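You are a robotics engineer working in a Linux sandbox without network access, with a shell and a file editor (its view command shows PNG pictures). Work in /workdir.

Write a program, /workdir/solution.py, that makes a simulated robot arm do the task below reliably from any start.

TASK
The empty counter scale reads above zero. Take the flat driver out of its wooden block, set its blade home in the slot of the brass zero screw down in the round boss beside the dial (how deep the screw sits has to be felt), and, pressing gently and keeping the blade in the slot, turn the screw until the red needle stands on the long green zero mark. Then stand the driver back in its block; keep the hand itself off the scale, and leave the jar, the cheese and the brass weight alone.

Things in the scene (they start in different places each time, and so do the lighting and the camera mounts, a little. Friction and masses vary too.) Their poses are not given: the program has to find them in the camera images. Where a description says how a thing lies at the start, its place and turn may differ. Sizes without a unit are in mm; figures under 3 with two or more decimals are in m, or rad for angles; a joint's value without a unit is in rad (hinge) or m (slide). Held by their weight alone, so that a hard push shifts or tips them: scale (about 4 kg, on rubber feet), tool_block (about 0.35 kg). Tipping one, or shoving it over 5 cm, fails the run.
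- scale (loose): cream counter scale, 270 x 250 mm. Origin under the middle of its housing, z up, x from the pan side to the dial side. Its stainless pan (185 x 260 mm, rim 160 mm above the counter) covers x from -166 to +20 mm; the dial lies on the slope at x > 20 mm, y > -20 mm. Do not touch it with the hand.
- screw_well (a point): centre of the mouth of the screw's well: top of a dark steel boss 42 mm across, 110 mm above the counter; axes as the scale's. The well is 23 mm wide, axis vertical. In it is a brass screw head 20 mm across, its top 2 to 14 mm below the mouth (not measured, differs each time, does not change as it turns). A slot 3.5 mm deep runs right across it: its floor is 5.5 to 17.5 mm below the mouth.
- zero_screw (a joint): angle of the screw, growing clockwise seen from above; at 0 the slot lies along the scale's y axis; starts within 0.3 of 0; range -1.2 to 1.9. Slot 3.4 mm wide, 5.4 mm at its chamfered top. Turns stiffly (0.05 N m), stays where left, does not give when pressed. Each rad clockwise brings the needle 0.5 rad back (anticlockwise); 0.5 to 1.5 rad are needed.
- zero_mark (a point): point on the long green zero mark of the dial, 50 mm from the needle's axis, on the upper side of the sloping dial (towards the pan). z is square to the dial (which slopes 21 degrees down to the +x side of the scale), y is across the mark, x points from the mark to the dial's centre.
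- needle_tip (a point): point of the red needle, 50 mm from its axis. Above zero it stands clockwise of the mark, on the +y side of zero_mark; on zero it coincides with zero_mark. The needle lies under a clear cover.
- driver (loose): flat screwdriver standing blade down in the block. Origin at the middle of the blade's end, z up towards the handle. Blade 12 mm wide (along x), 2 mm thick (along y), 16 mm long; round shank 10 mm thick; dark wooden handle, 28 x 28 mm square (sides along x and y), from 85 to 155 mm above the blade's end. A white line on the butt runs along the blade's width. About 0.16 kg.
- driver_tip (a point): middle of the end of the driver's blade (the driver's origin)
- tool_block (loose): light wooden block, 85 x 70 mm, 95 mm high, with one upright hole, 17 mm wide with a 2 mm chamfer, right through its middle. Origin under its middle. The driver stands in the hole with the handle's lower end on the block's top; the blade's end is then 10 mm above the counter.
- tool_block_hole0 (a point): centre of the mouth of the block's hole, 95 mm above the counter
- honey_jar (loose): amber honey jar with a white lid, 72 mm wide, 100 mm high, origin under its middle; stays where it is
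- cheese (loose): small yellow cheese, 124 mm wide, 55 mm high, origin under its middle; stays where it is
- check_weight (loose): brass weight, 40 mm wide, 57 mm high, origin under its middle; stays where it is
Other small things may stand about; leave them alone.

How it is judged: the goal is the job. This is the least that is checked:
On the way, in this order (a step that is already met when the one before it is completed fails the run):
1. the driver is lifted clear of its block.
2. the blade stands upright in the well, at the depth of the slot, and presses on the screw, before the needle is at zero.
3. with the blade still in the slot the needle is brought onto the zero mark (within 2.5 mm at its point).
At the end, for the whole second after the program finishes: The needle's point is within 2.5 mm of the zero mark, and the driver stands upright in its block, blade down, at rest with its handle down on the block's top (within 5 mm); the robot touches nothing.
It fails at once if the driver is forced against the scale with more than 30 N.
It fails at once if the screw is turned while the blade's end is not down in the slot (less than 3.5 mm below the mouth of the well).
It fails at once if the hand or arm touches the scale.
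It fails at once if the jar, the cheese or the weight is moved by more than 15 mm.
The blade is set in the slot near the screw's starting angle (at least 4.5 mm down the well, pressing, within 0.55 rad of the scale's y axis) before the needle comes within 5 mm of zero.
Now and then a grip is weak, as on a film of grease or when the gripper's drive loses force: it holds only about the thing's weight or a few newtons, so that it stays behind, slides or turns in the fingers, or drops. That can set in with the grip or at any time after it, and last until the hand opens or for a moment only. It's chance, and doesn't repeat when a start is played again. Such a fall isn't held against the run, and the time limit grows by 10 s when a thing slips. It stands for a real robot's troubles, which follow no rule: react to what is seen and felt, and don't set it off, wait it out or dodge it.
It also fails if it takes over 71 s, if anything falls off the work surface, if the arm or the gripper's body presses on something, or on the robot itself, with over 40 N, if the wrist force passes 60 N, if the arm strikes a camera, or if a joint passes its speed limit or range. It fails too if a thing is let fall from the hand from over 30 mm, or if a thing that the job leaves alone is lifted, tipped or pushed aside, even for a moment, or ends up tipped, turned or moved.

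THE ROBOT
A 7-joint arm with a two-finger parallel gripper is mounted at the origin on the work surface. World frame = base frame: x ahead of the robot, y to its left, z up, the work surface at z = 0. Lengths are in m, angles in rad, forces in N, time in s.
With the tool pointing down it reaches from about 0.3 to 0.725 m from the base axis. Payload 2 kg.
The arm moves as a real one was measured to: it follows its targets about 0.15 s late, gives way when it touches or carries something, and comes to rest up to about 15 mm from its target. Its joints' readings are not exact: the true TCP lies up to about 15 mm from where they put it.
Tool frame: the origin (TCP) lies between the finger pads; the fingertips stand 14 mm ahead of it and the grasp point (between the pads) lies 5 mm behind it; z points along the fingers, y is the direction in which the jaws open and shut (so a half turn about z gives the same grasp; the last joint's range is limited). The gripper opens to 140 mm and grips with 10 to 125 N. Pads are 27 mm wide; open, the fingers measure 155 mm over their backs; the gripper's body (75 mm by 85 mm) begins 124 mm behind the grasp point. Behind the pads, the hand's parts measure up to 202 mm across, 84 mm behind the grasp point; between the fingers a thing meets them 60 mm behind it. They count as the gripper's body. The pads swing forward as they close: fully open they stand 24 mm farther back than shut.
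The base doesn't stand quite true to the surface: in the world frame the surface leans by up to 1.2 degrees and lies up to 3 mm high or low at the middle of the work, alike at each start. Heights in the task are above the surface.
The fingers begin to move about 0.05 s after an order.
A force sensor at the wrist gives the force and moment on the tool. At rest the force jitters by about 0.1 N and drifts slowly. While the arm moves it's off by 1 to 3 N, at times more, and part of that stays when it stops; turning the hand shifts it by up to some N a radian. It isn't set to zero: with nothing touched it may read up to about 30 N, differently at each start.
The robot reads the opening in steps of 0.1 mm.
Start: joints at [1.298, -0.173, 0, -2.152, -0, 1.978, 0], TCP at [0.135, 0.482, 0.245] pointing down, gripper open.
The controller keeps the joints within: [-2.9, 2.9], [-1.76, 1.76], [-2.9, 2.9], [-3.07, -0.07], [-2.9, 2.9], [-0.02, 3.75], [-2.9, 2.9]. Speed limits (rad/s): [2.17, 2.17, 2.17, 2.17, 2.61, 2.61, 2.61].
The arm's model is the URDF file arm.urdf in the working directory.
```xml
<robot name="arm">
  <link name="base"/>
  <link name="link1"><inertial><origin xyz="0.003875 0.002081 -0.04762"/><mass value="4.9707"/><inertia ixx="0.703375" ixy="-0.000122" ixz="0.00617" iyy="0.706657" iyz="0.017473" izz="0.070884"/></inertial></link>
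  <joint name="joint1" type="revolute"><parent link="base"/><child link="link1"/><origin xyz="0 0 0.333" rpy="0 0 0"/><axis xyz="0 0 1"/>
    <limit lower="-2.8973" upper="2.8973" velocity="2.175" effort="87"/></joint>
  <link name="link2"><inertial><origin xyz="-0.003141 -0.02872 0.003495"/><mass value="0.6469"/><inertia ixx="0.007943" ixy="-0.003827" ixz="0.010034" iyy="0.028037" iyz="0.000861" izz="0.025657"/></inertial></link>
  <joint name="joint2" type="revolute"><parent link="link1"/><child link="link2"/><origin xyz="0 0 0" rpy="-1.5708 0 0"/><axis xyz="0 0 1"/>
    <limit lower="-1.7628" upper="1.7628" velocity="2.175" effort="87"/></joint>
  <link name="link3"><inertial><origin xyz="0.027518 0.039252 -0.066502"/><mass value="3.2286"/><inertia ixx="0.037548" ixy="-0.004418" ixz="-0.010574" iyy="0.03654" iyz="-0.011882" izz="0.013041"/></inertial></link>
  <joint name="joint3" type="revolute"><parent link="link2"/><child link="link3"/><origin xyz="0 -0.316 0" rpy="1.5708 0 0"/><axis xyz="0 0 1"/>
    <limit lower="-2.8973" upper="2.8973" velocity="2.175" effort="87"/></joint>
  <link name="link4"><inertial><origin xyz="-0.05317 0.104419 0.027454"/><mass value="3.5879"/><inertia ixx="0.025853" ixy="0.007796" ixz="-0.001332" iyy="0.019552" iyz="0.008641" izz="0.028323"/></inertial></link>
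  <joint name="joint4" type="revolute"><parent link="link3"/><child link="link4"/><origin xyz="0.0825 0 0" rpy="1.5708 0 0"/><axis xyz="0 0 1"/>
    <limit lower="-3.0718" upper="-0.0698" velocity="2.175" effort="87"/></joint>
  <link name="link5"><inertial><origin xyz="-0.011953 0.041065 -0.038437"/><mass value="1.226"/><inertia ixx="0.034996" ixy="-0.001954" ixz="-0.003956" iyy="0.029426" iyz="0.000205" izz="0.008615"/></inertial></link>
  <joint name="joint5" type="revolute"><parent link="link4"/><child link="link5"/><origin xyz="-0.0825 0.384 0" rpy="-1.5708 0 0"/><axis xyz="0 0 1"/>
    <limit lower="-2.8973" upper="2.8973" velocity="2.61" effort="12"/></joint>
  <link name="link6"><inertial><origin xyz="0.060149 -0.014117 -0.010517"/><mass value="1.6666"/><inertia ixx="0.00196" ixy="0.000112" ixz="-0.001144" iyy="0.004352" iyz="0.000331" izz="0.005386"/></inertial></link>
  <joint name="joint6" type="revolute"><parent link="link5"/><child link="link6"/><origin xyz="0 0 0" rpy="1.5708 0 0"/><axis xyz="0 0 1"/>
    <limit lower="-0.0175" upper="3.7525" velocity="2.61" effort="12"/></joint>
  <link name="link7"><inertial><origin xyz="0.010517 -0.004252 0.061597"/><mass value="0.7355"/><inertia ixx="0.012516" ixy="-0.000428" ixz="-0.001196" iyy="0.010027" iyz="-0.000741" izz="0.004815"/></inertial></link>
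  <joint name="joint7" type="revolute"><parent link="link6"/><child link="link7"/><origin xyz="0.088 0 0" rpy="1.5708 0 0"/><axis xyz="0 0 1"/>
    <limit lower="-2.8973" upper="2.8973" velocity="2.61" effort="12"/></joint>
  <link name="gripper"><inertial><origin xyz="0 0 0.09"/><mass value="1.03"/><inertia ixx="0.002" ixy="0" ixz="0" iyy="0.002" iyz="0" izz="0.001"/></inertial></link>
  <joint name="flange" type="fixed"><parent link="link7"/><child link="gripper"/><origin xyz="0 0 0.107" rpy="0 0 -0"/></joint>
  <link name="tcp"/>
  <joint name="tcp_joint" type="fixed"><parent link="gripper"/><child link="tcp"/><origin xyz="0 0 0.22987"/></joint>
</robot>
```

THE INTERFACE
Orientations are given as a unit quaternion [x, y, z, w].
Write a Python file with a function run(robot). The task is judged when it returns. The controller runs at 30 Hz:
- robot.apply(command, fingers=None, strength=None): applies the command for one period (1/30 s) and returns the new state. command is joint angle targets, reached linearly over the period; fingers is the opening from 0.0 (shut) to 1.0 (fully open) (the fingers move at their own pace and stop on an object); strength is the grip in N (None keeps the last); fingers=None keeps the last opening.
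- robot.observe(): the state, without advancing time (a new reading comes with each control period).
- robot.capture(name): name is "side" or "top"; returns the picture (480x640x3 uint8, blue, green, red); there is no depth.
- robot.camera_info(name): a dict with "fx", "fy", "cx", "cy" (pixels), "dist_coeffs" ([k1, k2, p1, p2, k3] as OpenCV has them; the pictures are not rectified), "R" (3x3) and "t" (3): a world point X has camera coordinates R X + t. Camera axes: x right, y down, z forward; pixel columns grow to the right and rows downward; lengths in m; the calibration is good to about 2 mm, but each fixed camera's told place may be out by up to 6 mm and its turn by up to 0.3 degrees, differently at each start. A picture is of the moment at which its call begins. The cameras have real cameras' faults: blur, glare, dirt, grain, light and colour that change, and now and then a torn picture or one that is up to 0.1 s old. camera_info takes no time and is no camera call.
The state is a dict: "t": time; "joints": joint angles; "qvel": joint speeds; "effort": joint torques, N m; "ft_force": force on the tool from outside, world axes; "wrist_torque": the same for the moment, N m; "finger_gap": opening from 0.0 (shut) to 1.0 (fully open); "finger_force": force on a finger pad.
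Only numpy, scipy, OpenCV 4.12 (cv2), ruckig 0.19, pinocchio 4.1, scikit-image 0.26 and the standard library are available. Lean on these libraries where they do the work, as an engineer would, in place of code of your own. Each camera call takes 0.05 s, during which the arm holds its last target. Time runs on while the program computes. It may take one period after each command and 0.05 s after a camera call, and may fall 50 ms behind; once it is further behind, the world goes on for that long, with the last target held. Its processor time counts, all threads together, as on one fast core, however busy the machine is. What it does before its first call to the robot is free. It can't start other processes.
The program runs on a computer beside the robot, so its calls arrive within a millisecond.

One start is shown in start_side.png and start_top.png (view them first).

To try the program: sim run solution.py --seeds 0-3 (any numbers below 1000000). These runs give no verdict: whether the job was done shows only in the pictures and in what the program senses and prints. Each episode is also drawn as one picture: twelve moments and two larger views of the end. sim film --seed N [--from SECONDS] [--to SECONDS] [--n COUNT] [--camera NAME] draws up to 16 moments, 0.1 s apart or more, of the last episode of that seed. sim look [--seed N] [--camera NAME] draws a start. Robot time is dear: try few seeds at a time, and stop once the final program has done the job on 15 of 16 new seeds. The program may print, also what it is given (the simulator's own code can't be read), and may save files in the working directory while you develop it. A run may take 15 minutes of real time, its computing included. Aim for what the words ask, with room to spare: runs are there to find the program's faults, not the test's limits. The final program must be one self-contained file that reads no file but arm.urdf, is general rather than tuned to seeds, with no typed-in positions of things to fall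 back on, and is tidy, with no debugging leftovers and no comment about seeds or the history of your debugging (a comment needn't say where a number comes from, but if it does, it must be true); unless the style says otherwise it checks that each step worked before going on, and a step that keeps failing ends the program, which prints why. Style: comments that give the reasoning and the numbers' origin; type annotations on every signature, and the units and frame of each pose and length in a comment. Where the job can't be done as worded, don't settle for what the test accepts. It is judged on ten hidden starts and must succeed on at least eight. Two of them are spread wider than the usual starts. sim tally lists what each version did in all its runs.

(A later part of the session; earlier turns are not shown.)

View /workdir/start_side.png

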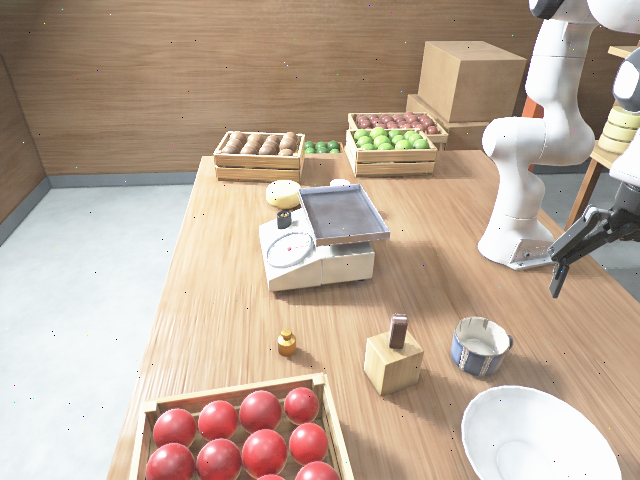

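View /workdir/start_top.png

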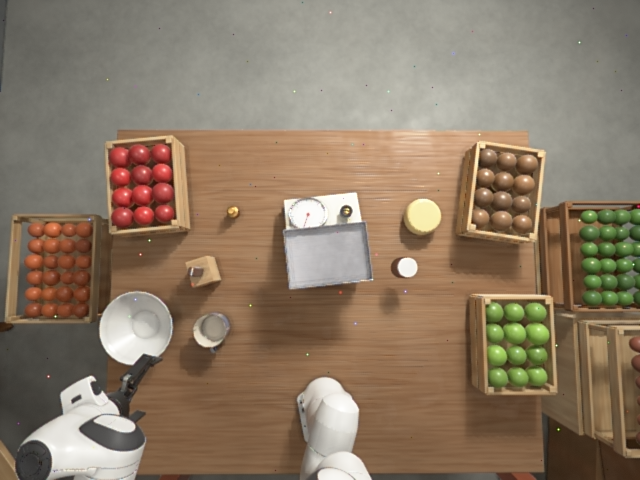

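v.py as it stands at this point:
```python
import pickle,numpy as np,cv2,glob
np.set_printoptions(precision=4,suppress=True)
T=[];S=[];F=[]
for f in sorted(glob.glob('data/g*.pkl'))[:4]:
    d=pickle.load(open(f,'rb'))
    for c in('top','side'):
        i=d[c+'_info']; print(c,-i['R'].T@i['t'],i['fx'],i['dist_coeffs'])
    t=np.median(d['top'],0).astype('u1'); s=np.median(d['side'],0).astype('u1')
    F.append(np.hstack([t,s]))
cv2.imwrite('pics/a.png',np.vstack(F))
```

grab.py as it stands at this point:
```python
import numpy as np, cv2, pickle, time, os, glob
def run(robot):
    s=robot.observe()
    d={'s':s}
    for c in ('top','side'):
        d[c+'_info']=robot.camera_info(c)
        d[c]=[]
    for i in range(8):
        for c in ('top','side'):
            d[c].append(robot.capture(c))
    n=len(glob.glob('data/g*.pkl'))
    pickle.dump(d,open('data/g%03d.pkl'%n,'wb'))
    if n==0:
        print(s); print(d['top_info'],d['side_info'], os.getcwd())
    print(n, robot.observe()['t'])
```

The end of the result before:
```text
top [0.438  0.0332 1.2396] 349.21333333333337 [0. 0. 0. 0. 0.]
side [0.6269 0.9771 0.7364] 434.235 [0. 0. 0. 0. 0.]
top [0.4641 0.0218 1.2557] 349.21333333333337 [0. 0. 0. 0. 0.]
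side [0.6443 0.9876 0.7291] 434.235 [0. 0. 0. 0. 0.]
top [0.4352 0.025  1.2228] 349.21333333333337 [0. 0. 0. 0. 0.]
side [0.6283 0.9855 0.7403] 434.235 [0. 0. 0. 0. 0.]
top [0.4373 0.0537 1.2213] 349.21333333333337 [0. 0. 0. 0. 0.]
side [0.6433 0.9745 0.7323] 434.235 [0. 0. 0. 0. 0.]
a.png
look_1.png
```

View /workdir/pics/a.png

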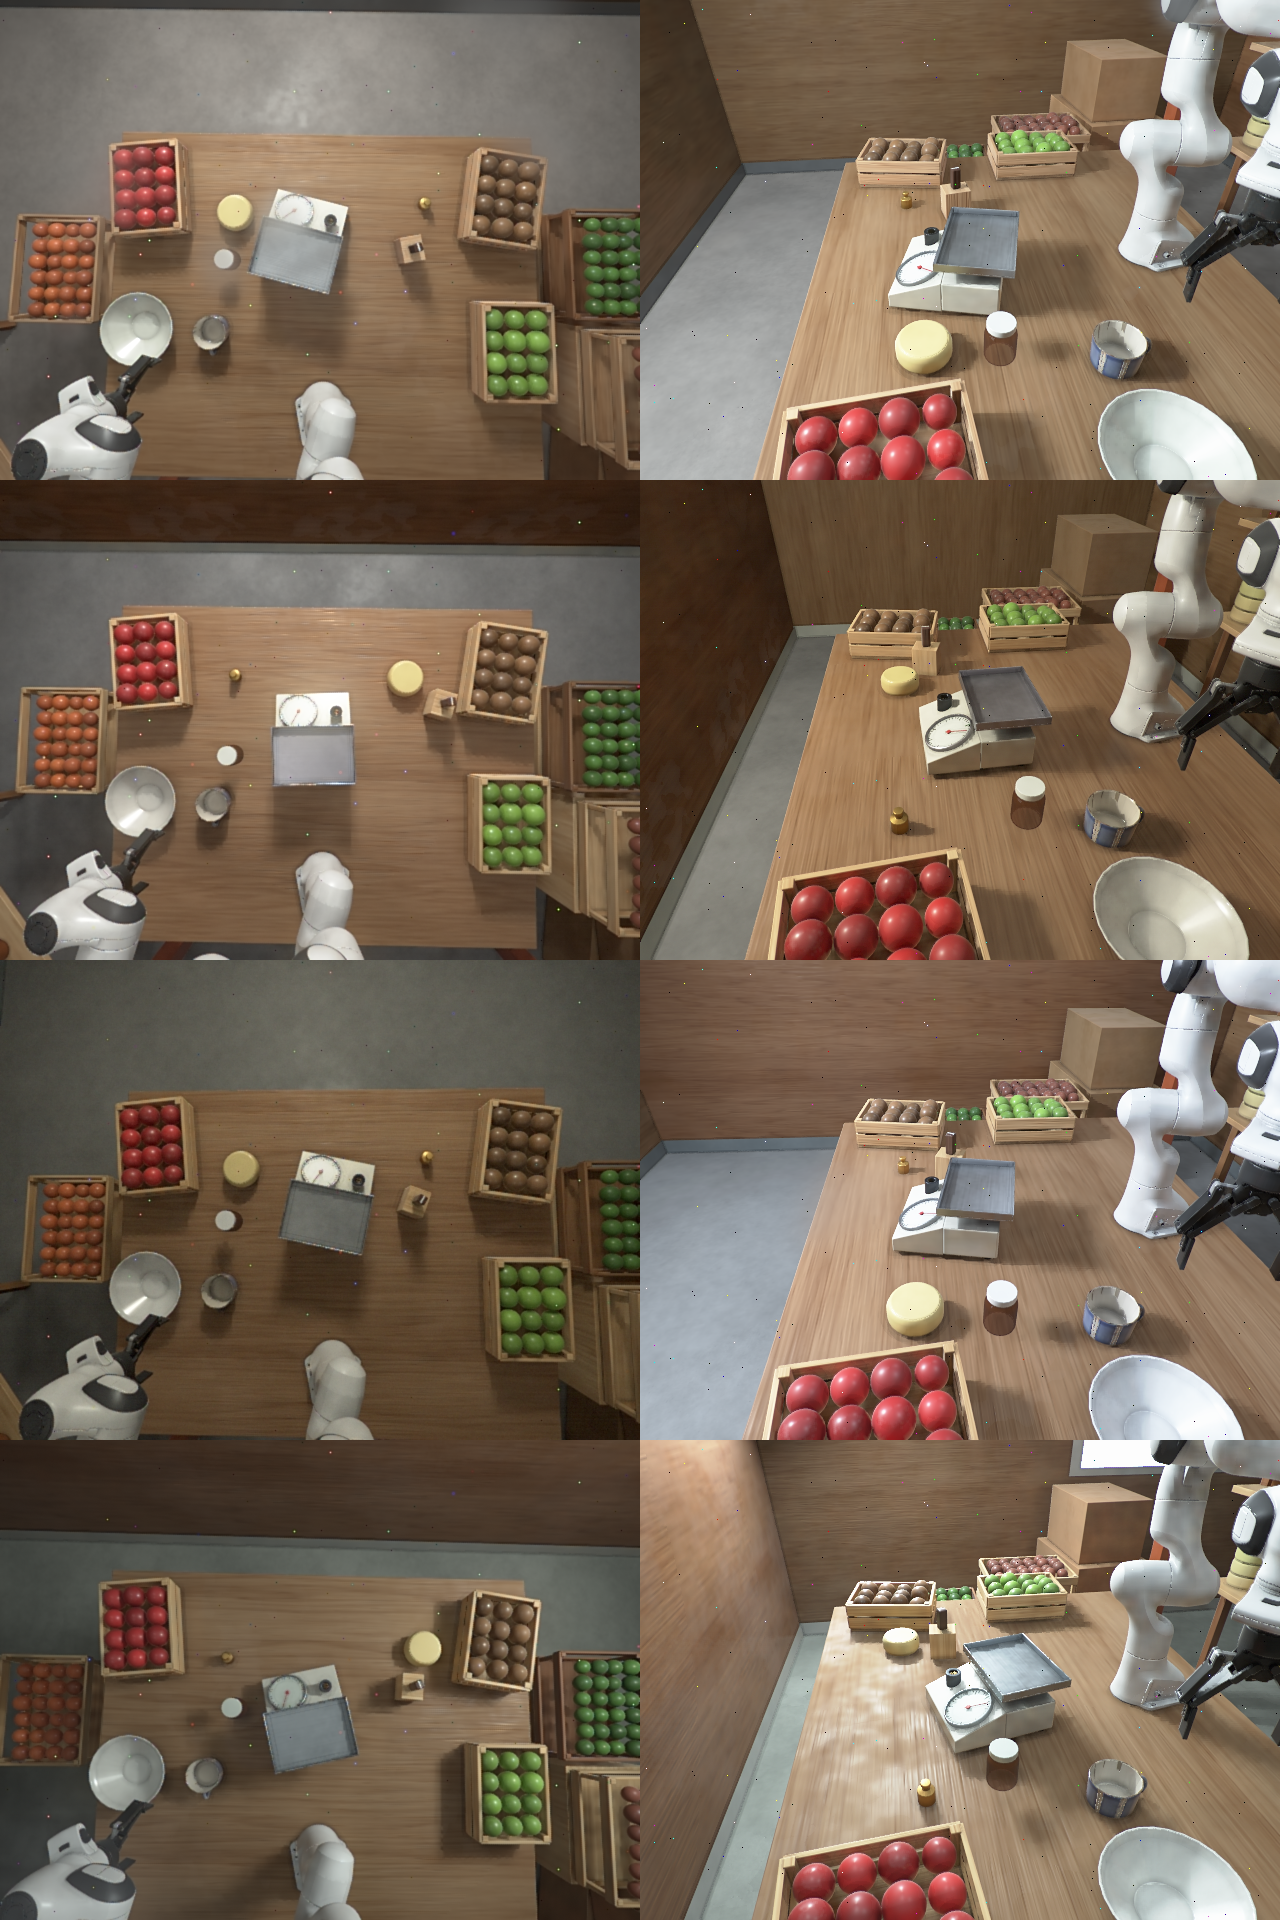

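```bash
cd /workdir; cat > v.py <<'E'
import pickle,numpy as np,cv2,glob
fs=sorted(glob.glob('data/g*.pkl'))[:4]
P=[((312,215),(930-640,262),(412,250),(316,190)),((315,712-480),(955-640,725-480),(440,225),(285,170)),((335,215),(290,245),(415,240),(310,190)),((300,248),(325,255),(410,247),(302,192))]
rows=[]
for f,p in zip(fs,P):
    d=pickle.load(open(f,'rb'))
    t=np.median(d['top'],0).astype('u1'); s=np.median(d['side'],0).astype('u1')
    r=[]
    for im,c,h in zip((t,s,t,s),p,(45,45,28,28)):
        r.append(cv2.resize(im[c[1]-h:c[1]+h,c[0]-h:c[0]+h],(480,480),interpolation=cv2.INTER_CUBIC))
    rows.append(np.hstack(r))
cv2.imwrite('pics/a.png',np.vstack(rows))
E
python3 v.py
```

View /workdir/pics/a.png

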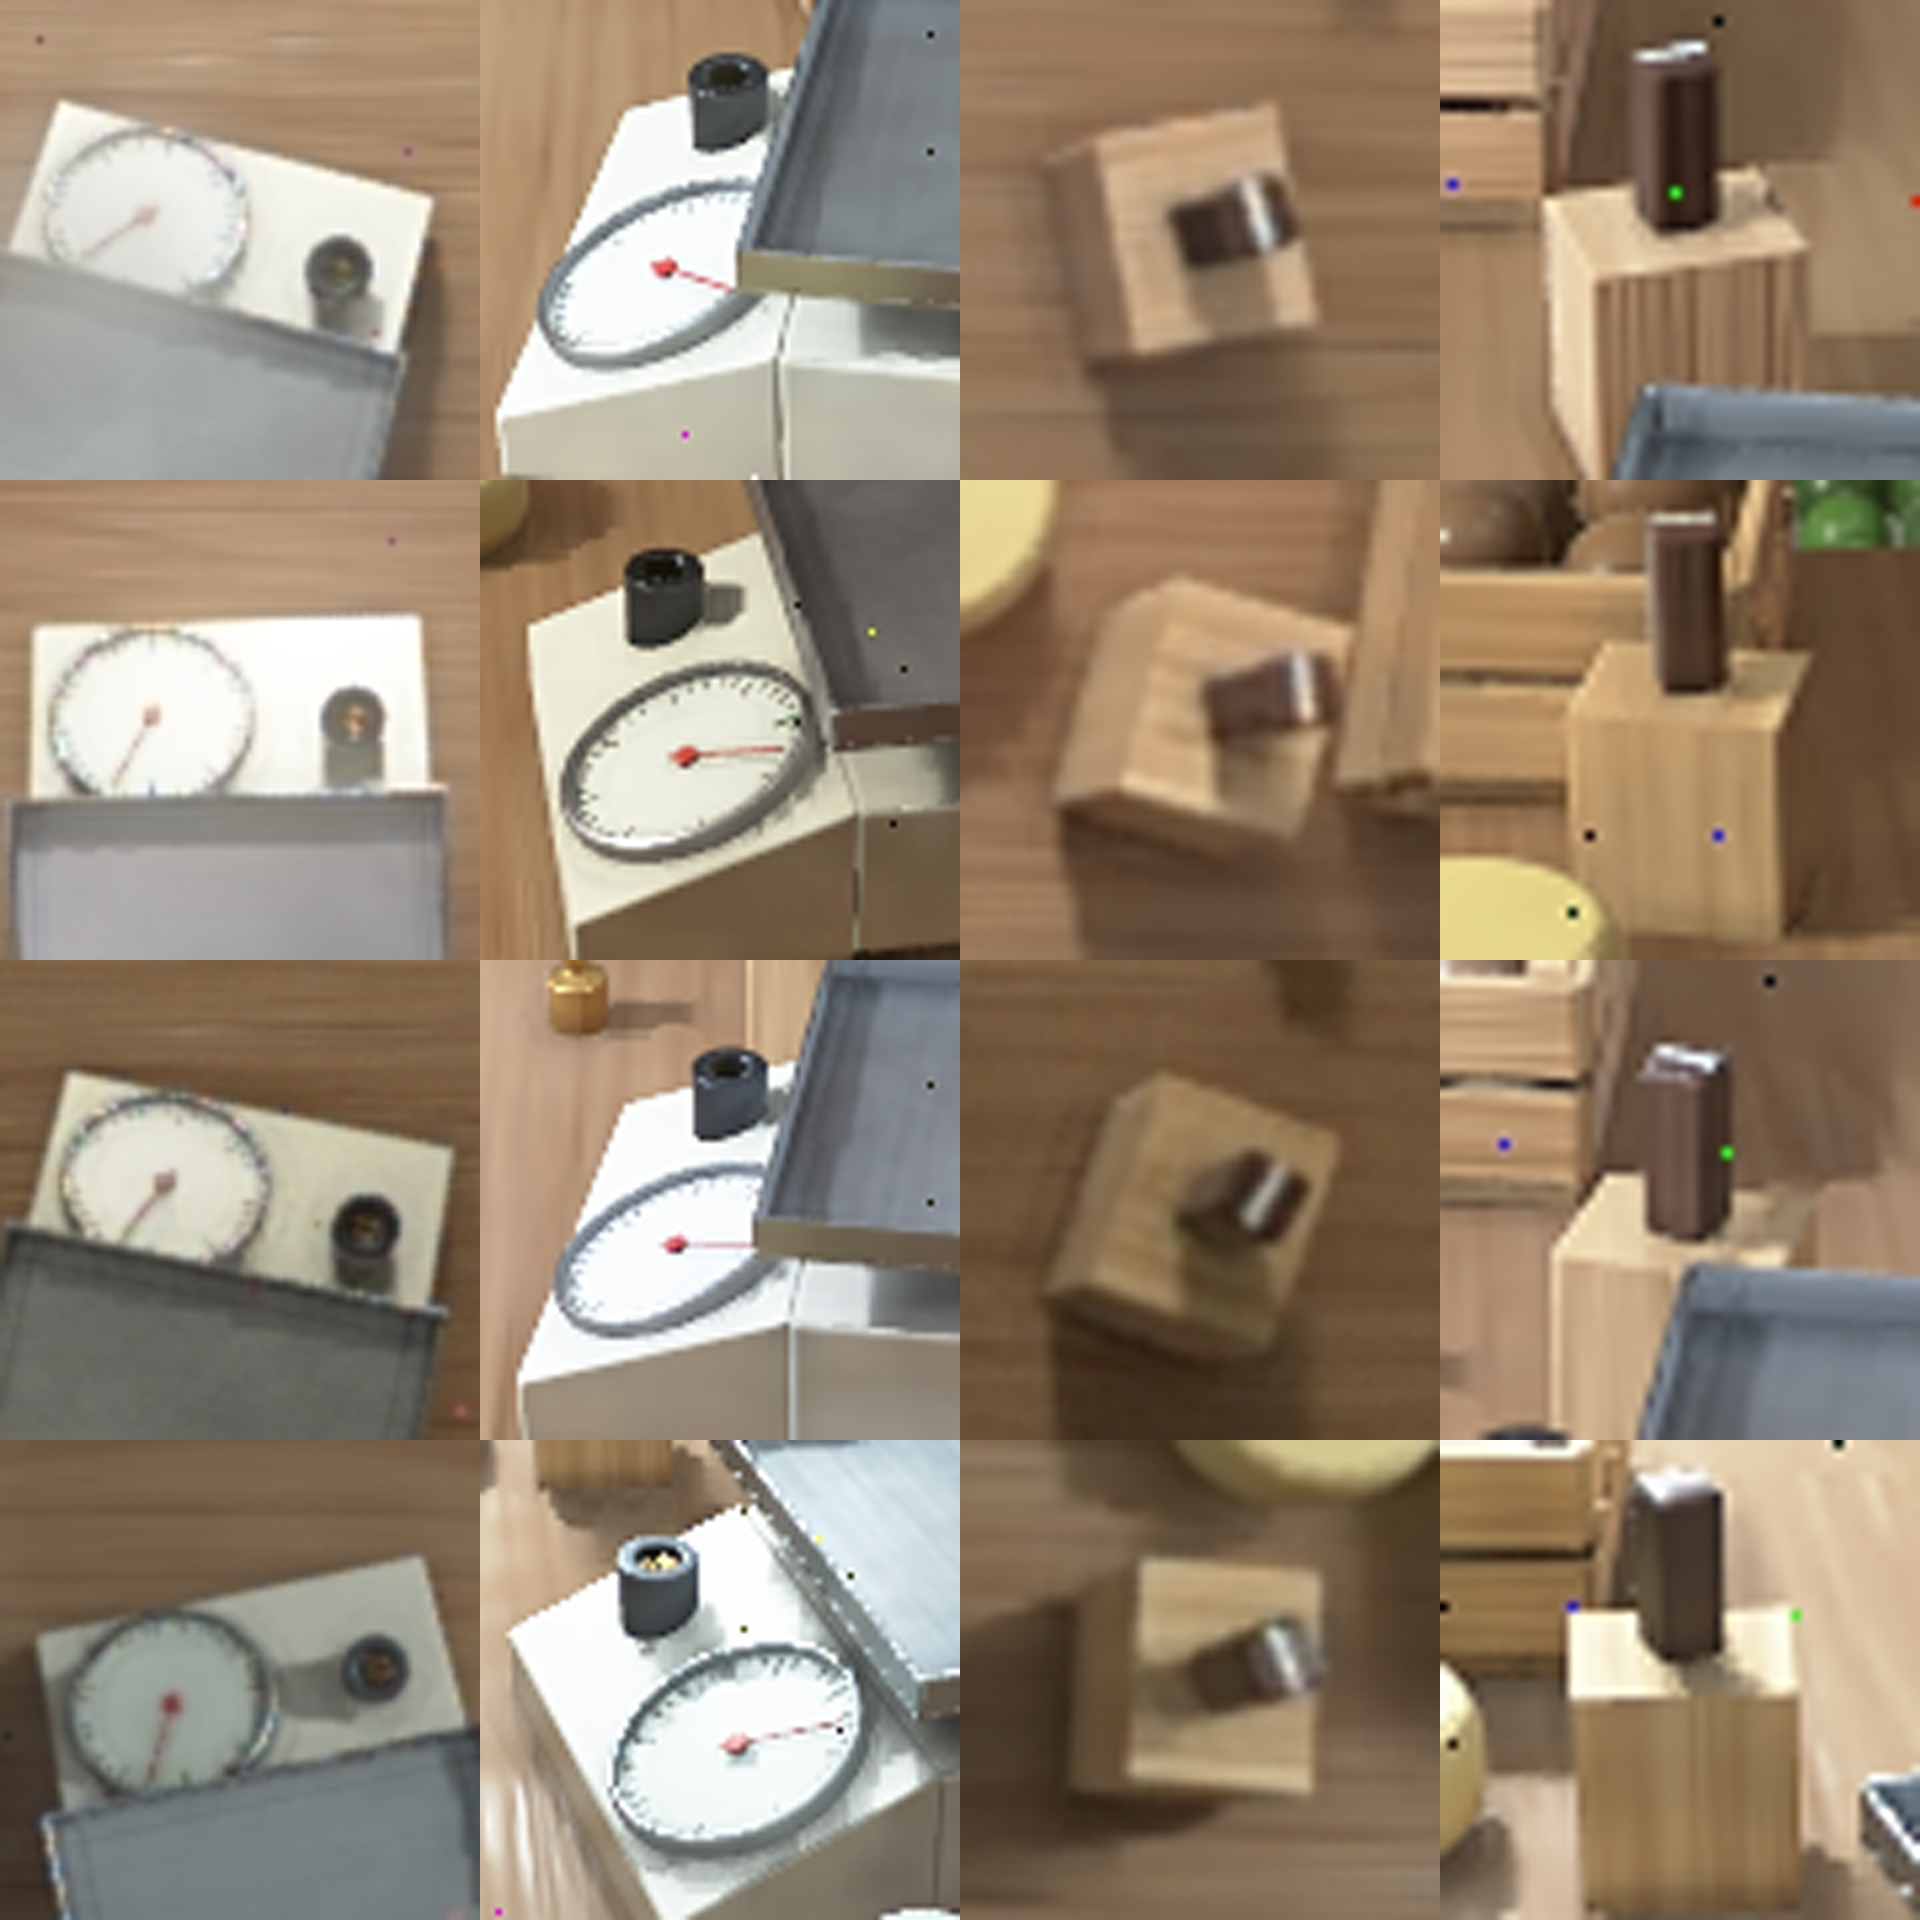

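```bash
cd /workdir; cat > grab.py <<'E'
import numpy as np, pickle
def run(robot):
    d={'s':robot.observe()}
    for c in ('top','side'):
        d[c+'_info']=robot.camera_info(c); d[c]=[]
    for i in range(5):
        for c in ('top','side'):
            d[c].append(robot.capture(c))
    n='%06d'%(abs(d['top_info']['t'][0])*1e9%1e6)
    pickle.dump(d,open('data/h%s.pkl'%n,'wb'))
    print('ID',n)
E
mv data/g001.pkl data/s003.pkl; mv data/g002.pkl data/s002.pkl; mv data/g003.pkl data/s001.pkl; mv data/g000.pkl data/s000.pkl
sim run grab.py --seeds 4-23 | awk '/^seed/{s=$2+0} /ID/{printf "mv data/h%s.pkl data/s%03d.pkl\n",$2,s}' | sh; ls data
cat > v.py <<'E'
import pickle,numpy as np,cv2,glob
fs=sorted(glob.glob('data/s*.pkl'))[4:]
T=[]
for f in fs:
    d=pickle.load(open(f,'rb'))
    t=np.median(d['top'],0).astype('u1'); s=np.median(d['side'],0).astype('u1')
    im=np.vstack([t[140:340,130:510],s[130:420,150:530]]); cv2.putText(im,f[6:9],(5,20),0,.6,(255,255,255),2);T.append(im)
cv2.imwrite('pics/a.png',np.vstack([np.hstack(T[i:i+5]) for i in range(0,20,5)]))
E
python3 v.py
```

View /workdir/pics/a.png

```text
s000.pkl
s001.pkl
s002.pkl
s003.pkl
s004.pkl
s005.pkl
s006.pkl
s007.pkl
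s008.pkl
s009.pkl
s010.pkl
s011.pkl
s012.pkl
s013.pkl
s014.pkl
s015.pkl
s016.pkl
s017.pkl
s018.pkl
s019.pkl
s020.pkl
s021.pkl
s022.pkl
s023.pkl
```

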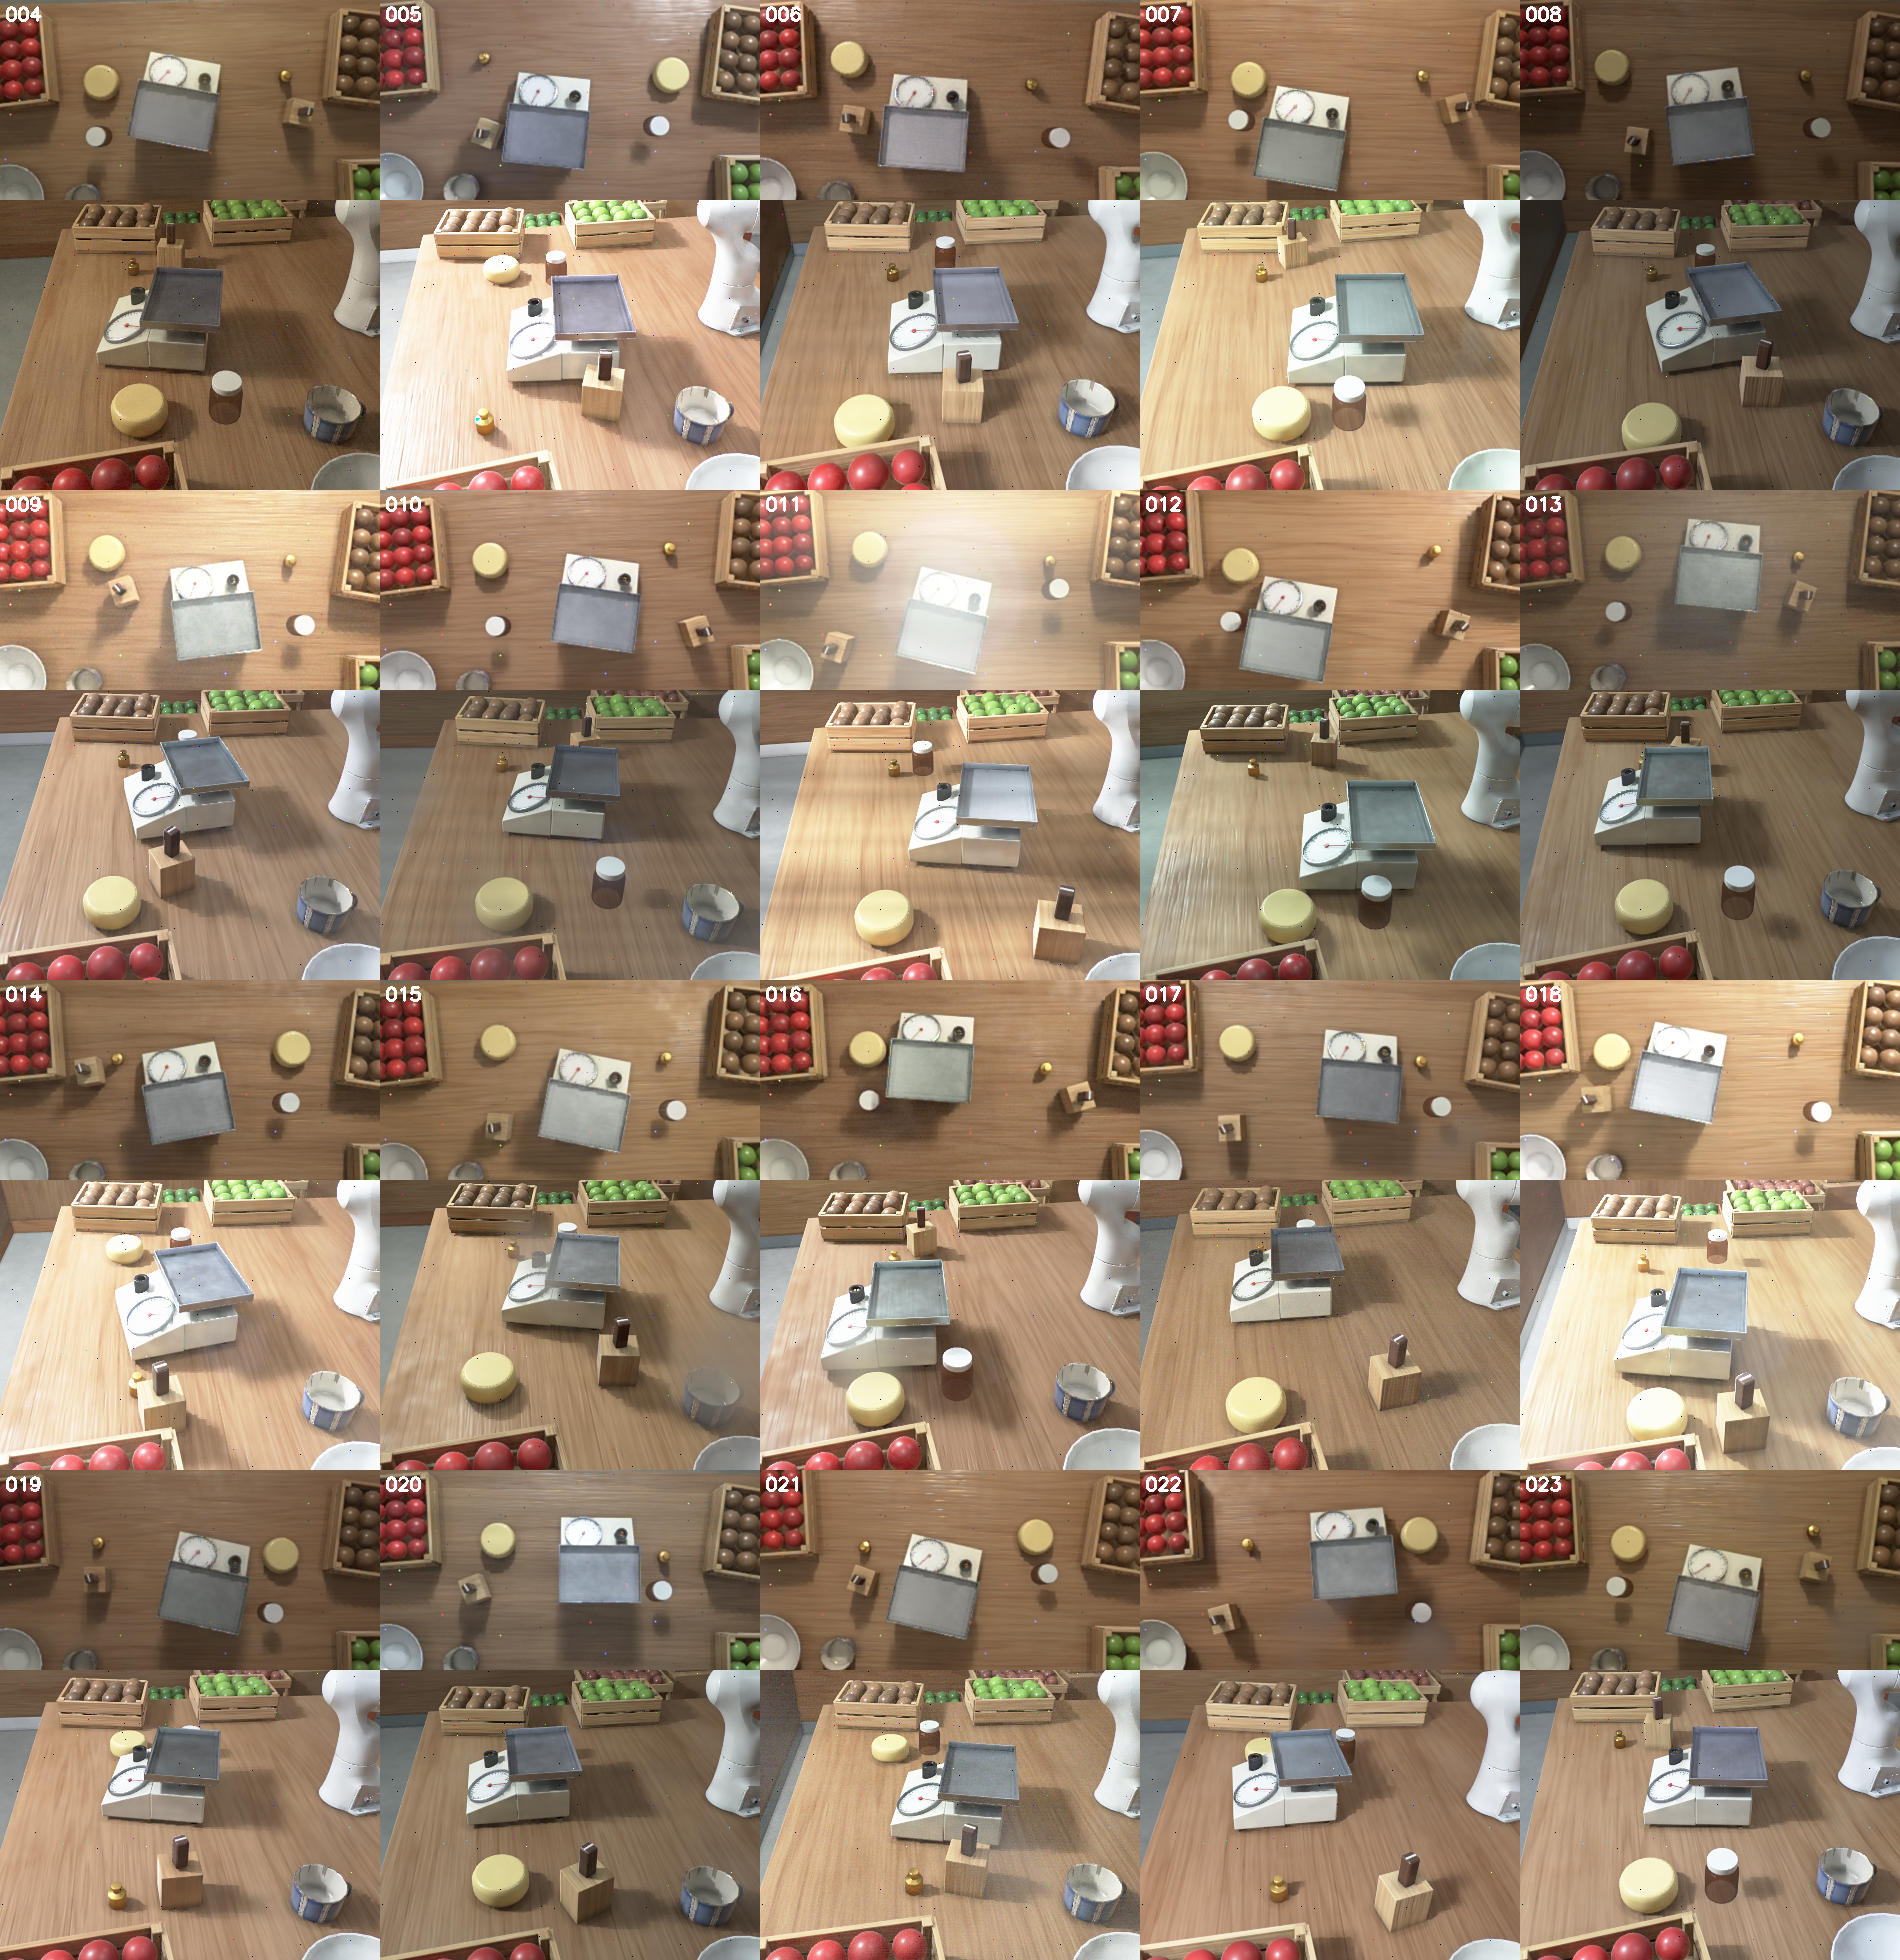

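```bash
cd /workdir; cat > vis0.py <<'E'
import pickle,numpy as np,cv2,glob,time
from scipy.optimize import minimize
from scipy.ndimage import map_coordinates
np.set_printoptions(precision=4,suppress=True,linewidth=160)
class Cam:
    def __init__(s,i):
        s.R=i['R'];s.t=i['t'];s.f=np.array([i['fx'],i['fy']]);s.c=np.array([i['cx'],i['cy']]);s.pos=-s.R.T@s.t
    def project(s,X):
        p=np.asarray(X)@s.R.T+s.t; return p[...,:2]/p[...,2:]*s.f+s.c
    def at(s,uv,z):
        d=s.R.T@np.append((np.asarray(uv)-s.c)/s.f,1); return s.pos+d*(z-s.pos[2])/d[2]
def load(n):
    d=pickle.load(open('data/s%03d.pkl'%n,'rb'))
    return [(Cam(d[c+'_info']),np.median(d[c],0).astype('f4')) for c in('top','side')]
def Rz(a): return np.array([[np.cos(a),-np.sin(a),0],[np.sin(a),np.cos(a),0],[0,0,1]])
def samp(im,uv):
    uv=uv.astype('f4'); sh=uv.shape[:-1]
    u=uv.reshape(-1,sh[-1],2)
    return cv2.remap(im,u[...,0],u[...,1],cv2.INTER_LINEAR,borderMode=cv2.BORDER_REPLICATE).reshape(*sh,-1)
def segs(P,closed=True,step=.008):
    P=np.array(P,float);Q=np.roll(P,-1,0)
    if not closed:P,Q=P[:-1],Q[:-1]
    pts=[];tan=[]
    for a,b in zip(P,Q):
        L=np.linalg.norm(b-a);n=max(1,int(L/step));s=(np.arange(n)+.5)/n
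        pts.append(a+s[:,None]*(b-a));tan.append(np.tile((b-a)/L,(n,1)))
    return np.vstack(pts),np.vstack(tan)
def score(cam,im,P,T,h=.7):
    u=cam.project(P);t=cam.project(P+1e-3*T)-u;n=t[:,::-1]*[1,-1]/np.linalg.norm(t,axis=1)[:,None]
    a=np.stack([map_coordinates(im[...,k],np.concatenate([u+h*n,u-h*n]).T[::-1],order=1) for k in range(3)],1)
    g=np.linalg.norm(a[:len(u)]-a[len(u):],axis=1)
    return np.sqrt(g+2).mean()
def tensor(im):
    gx=cv2.Sobel(im,-1,1,0)/8;gy=cv2.Sobel(im,-1,0,1)/8
    if im.ndim==2:gx=gx[...,None];gy=gy[...,None]
    xx,yy,xy=[cv2.GaussianBlur(a.sum(2),(0,0),.8) for a in(gx*gx,gy*gy,gx*gy)]
    return np.dstack([xx-yy,2*xy])/(xx+yy+.003)[...,None]
PAN=segs([(-.166,-.13,.16),(.02,-.13,.16),(.02,.13,.16),(-.166,.13,.16)])
def findpan(cam,im):
    r=.004;xs=np.arange(.15,.85,r);ys=np.arange(-.45,.45,r)
    X,Y=np.meshgrid(xs,ys,indexing='ij')
    o=np.log(samp(im,cam.project(np.dstack([X,Y,X*0+.16])))+10);F=tensor(o)
    best=(-1,)
    for a in np.arange(-.8,.8,.04):
        t=np.zeros((91,91),'f4');c=(np.array([(-.093,-.13,0),(.093,-.13,0),(.093,.13,0),(-.093,.13,0)])@Rz(a).T)[:,1::-1]/r+45
        t=np.zeros((91,91),'u1');cv2.fillConvexPoly(t,(c*16).astype('i4'),255,cv2.LINE_AA,4)
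        m=cv2.matchTemplate(F,tensor(t.astype('f4')/255),cv2.TM_CCORR);_,v,_,l=cv2.minMaxLoc(m)
        if v>best[0]:best=(v,xs[l[1]+45],ys[l[0]+45],a)
    v,x,y,a=best
    return np.array([x+.073*np.cos(a),y+.073*np.sin(a),a]),v
def fit(cam,im,E,p,sig=(1.2,.5)):
    for s in sig:
        b=cv2.GaussianBlur(im,(0,0),s)
        f=lambda p:-score(cam,b,E[0]@Rz(p[2]).T+[p[0],p[1],0],E[1]@Rz(p[2]).T)
        p=minimize(f,p,method='Nelder-Mead',options=dict(initial_simplex=p+np.vstack([np.zeros(3),np.diag([.004,.004,.02])]),xatol=1e-4,fatol=1e-3)).x
    return p
if __name__=='__main__':
    out={};A=[];B=[]
    for n in range(24):
        (ct,t),(cs,s)=load(n);t0=time.time();p,v=findpan(ct,t);t1=time.time()
        pt=fit(ct,t,PAN,p);ps=fit(cs,s,PAN,pt,(2.5,1.2,.5));out[n]=pt,ps
        print(n,int(v),pt,ps-pt,'%.2f'%(t1-t0))
        X,Y=np.meshgrid(np.arange(-.02,.16,.0005),np.arange(-.15,.15,.0005),indexing='ij')
        Z=.08-(X-.075)*np.tan(np.radians(21))
        for L,c,im,q in((A,ct,t,pt),(B,cs,s,ps)):
            o=samp(im,c.project(np.dstack([X,Y,Z])@Rz(q[2]).T+[q[0],q[1],0]));L.append(o)
    pickle.dump(out,open('data/pan.pkl','wb'))
    cv2.imwrite('pics/a.png',np.vstack([np.hstack([np.mean(A,0),np.mean(B,0)]),np.hstack([A[3],B[3]]),np.hstack([A[1],B[1]])]))
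E
python3 vis0.py
```

View /workdir/pics/a.png

```text
0 637 [ 0.5697  0.0766 -0.2477] [0.0046 0.0132 0.0152] 0.56
1 670 [0.4509 0.0572 0.2256] [ 0.0055 -0.0018 -0.0069] 0.47
2 647 [ 0.5551  0.0087 -0.2158] [0.0044 0.0119 0.0071] 0.50
3 660 [0.4904 0.0301 0.0388] [ 0.0086  0.016  -0.004 ] 0.61
4 671 [ 0.586   0.0478 -0.206 ] [0.0047 0.0103 0.006 ] 0.50
5 664 [ 0.4985  0.0778 -0.1156] [0.0042 0.0072 0.0157] 0.48
6 743 [ 0.5119  0.0847 -0.0578] [ 0.0012  0.0083 -0.0159] 0.47
7 724 [ 0.4506  0.1133 -0.1297] [ 0.0064  0.0103 -0.0131] 0.44
8 676 [0.5198 0.0285 0.1373] [-0.0024  0.0017  0.0034] 0.44
9 656 [ 0.5238 -0.0386  0.128 ] [0.0063 0.0196 0.0056] 0.42
10 631 [ 0.5276 -0.0482 -0.1713] [ 0.0084  0.0131 -0.0011] 0.49
11 394 [ 0.45    0.0456 -0.2387] [0.0167 0.0027 0.0111] 0.50
12 636 [ 0.4338  0.1539 -0.1678] [ 0.0029 -0.0002 -0.0009] 0.62
13 615 [ 0.6476 -0.0058 -0.1243] [-0.0046  0.0019  0.0077] 0.59
14 728 [0.5461 0.0602 0.1843] [0.0143 0.0005 0.0031] 0.62
15 725 [ 0.5183 -0.0391 -0.2271] [0.0017 0.0078 0.0025] 0.47
16 710 [ 0.6507  0.0908 -0.0738] [0.01   0.0067 0.0001] 0.58
17 656 [ 0.5812 -0.0747 -0.0612] [ 0.0053 -0.003  -0.007 ] 0.48
18 644 [ 0.5883  0.107  -0.2173] [0.0014 0.0152 0.0198] 0.59
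19 565 [ 0.547  -0.0425 -0.2088] [ 0.0045 -0.     -0.0055] 0.58
20 687 [ 0.6167 -0.078   0.0237] [ 0.0069  0.0078 -0.005 ] 0.49
21 689 [ 0.5056  0.0445 -0.2012] [-0.0049  0.0148  0.0015] 0.43
22 680 [ 0.6062 -0.0442  0.081 ] [ 0.0048  0.0062 -0.0041] 0.45
23 702 [ 0.4951  0.0116 -0.1957] [0.0032 0.0103 0.011 ] 0.44
[ WARN:0@29.277] global loadsave.cpp:1063 imwrite_ Unsupported depth image for selected encoder is fallbacked to CV_8U.
```

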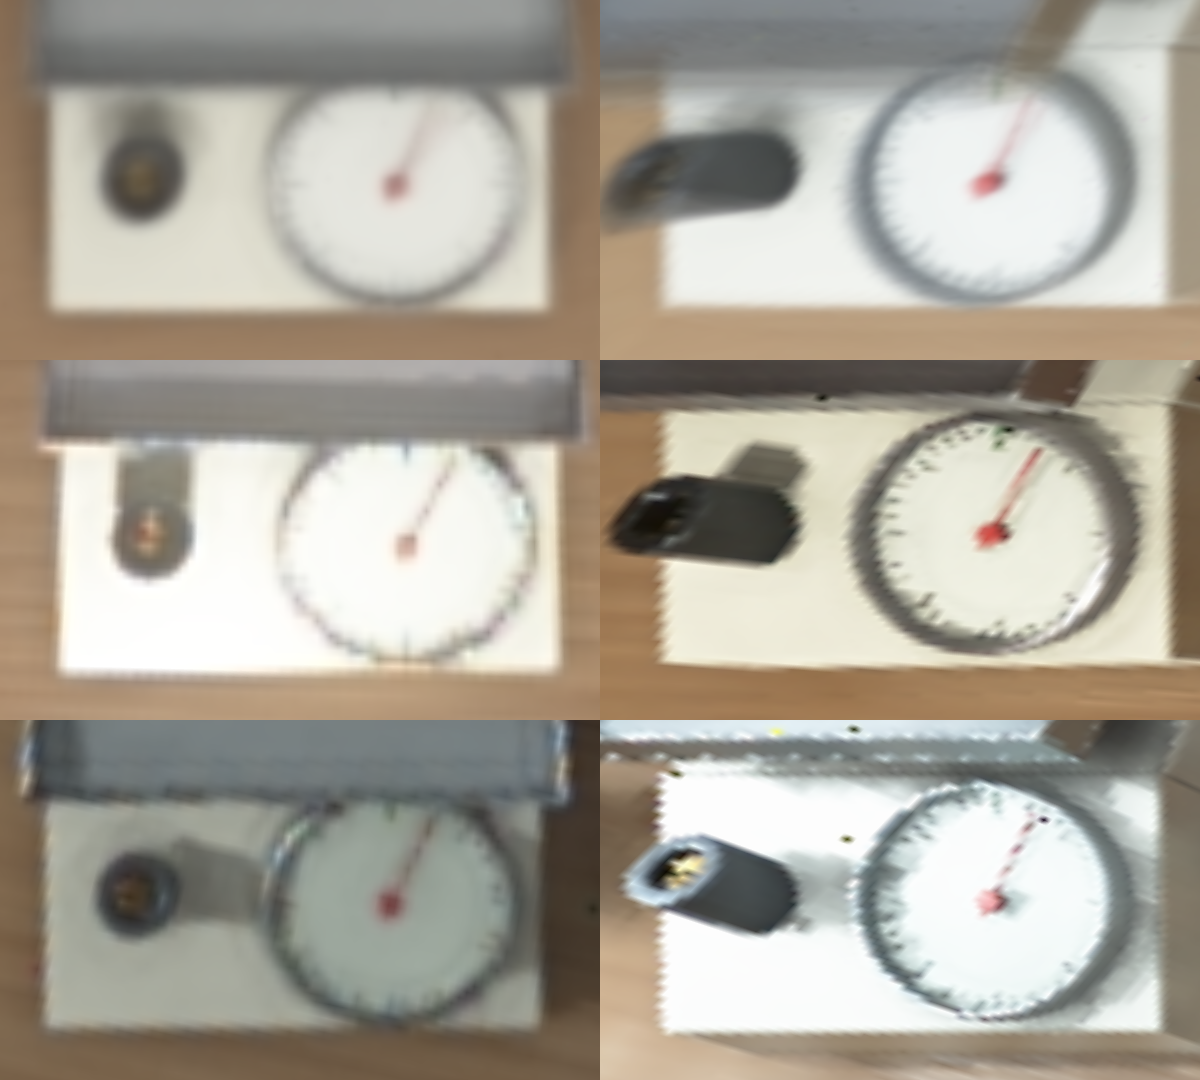

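```bash
cd /workdir; cat > geo.py <<'E'
from vis0 import *
from scipy.spatial.transform import Rotation as Ro
pan=pickle.load(open('data/pan.pkl','rb'))
D=[load(n) for n in range(24)]
D=[[(c,cv2.GaussianBlur(i,(0,0),.6)) for c,i in d] for d in D]
def cat(*E): return np.vstack([e[0] for e in E]),np.vstack([e[1] for e in E])
def circ(c,r,n=20,a0=0,a1=2*np.pi,sl=0):
    a=np.linspace(a0,a1,n,endpoint=False);u=np.array([np.cos(sl),0,-np.sin(sl)]);v=np.array([0,1,0])
    return np.array(c)+r*(np.cos(a)[:,None]*u+np.sin(a)[:,None]*v),-np.sin(a)[:,None]*u+np.cos(a)[:,None]*v
def model(g,k):
    z0,bx,by,tx,ty,sl,px,py=g
    z=lambda x:z0+(.135-x)*np.tan(sl)
    H=segs([(.04,-.125,z(.04)),(.135,-.125,z0),(.135,.125,z0),(.02,.125,z(.02))],False,.006)
    P=segs([(-.073-px,-py,.16),(-.073+px,-py,.16),(-.073+px,py,.16),(-.073-px,py,.16)],step=.015)
    if k==0: return cat(H,P,circ((bx,by,.11),.021))
    return cat(H,P,circ((bx,by,.11),.021,14,np.pi,2*np.pi),segs([(bx-.021,by,.11),(bx-.021,by,.088)],False,.003),segs([(bx+.021,by,.11),(bx+.021,by,.07)],False,.003),circ((bx,by,.11),.0115,12))
def pose(g,p): return Ro.from_rotvec([g[3],g[4],0]).as_matrix()@Rz(p[2])
def sc(g,p,n,k,E=None):
    E=E or model(g,k);R=pose(g,p);c,im=D[n][k]
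    return score(c,im,E[0]@R.T+[p[0],p[1],0],E[1]@R.T)
def nm(f,p,st,**k): return minimize(f,p,method='Nelder-Mead',options=dict(initial_simplex=p+np.vstack([0*p,np.diag(st)]),xatol=1e-4,fatol=1e-3,**k)).x
if __name__=='__main__':
  g=np.array([.057,.068,-.078,0,0,np.radians(21),.093,.13]);P=np.array([pan[n] for n in range(24)])
  from scipy.optimize import least_squares
  # joint ICP
  for it in range(8):
    obs=[]
    for n in range(24):
        for k in range(2):
            E=model(g,k);R=pose(g,P[n,k]);c,im=D[n][k];X=E[0]@R.T+[*P[n,k,:2],0]
            u=c.project(X);t=c.project(X+1e-3*E[1]@R.T)-u;nn=t[:,::-1]*[1,-1]/np.linalg.norm(t,axis=1)[:,None]
            w=3 if it<3 else 1.5
            s=np.arange(-w,w+.01,.1);q=u[:,None]+s[:,None]*nn[:,None]
            G=np.linalg.norm(samp(im,q+.6*nn[:,None])-samp(im,q-.6*nn[:,None]),axis=2);j=G.argmax(1)
            obs.append((u+s[j,None]*nn,nn,(j>0)&(j<len(s)-1)))
    cnt=[len(model(g,k)[0]) for k in range(2)]
    g0=g.copy()
    def res(x):
        gg=x[:8];PP=x[8:].reshape(24,2,3);r=[]
        Es=[model(gg,k)[0] for k in range(2)]
        for n in range(24):
            for k in range(2):
                o=obs[2*n+k];r.append(((D[n][k][0].project(Es[k]@pose(gg,PP[n,k]).T+[*PP[n,k,:2],0])-o[0])*o[1]).sum(1)*o[2])
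        return np.concatenate(r)
    x=least_squares(res,np.r_[g,P.ravel()],loss='soft_l1',f_scale=.3,x_scale=.01,max_nfev=6).x;g=x[:8];P=x[8:].reshape(24,2,3)
    print(g,np.degrees(g[3:6]),np.median(abs(res(x))))
  print(np.c_[P[:,0],P[:,1]-P[:,0]]);print((P[:,1]-P[:,0]).mean(0),(P[:,1]-P[:,0]).std(0))
  pickle.dump((g,P),open('data/geo.pkl','wb'))
  T=[]
  for n in (1,3,8,14,13,15):
    c,im=load(n)[1];u0=c.project(pose(g,P[n,1])@[0,0,.08]+[*P[n,1,:2],0]).astype(int)-[70,60]
    o=cv2.resize(im[u0[1]:u0[1]+120,u0[0]:u0[0]+130],None,fx=5,fy=5,interpolation=cv2.INTER_CUBIC).clip(0,255).astype('u1')
    for u in c.project(model(g,1)[0]@pose(g,P[n,1]).T+[*P[n,1,:2],0]): cv2.circle(o,tuple(((u-u0+.5)*5).astype(int)),1,(0,0,255),-1)
    T.append(o)
  cv2.imwrite('pics/a.png',np.vstack([np.hstack(T[:3]),np.hstack(T[3:])]))
E
time python3 geo.py
```

View /workdir/pics/a.png

```text
Traceback (most recent call last):
  File "/workdir/geo.py", line 45, in <module>
    x=least_squares(res,np.r_[g,P.ravel()],loss='soft_l1',f_scale=.3,x_scale=.01,max_nfev=6).x;g=x[:8];P=x[8:].reshape(24,2,3)
      ~~~~~~~~~~~~~^^^^^^^^^^^^^^^^^^^^^^^^^^^^^^^^^^^^^^^^^^^^^^^^^^^^^^^^^^^^^^^^^^^^^^^^^
  File "/workdir/geo.py", line 43, in res
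    o=obs[2*n+k];r.append(((D[n][k][0].project(Es[k]@pose(gg,PP[n,k]).T+[*PP[n,k,:2],0])-o[0])*o[1]).sum(1)*o[2])
                            ~~~~~~~~~~~~~~~~~~~~~~~~~~~~~~~~~~~~~~~~~~~~~~~~~~~~~~~~~~~~^~~~~
ValueError: operands could not be broadcast together with shapes (153,2) (155,2) 

real	0m12.617s
user	0m6.004s
sys	0m8.097s
```

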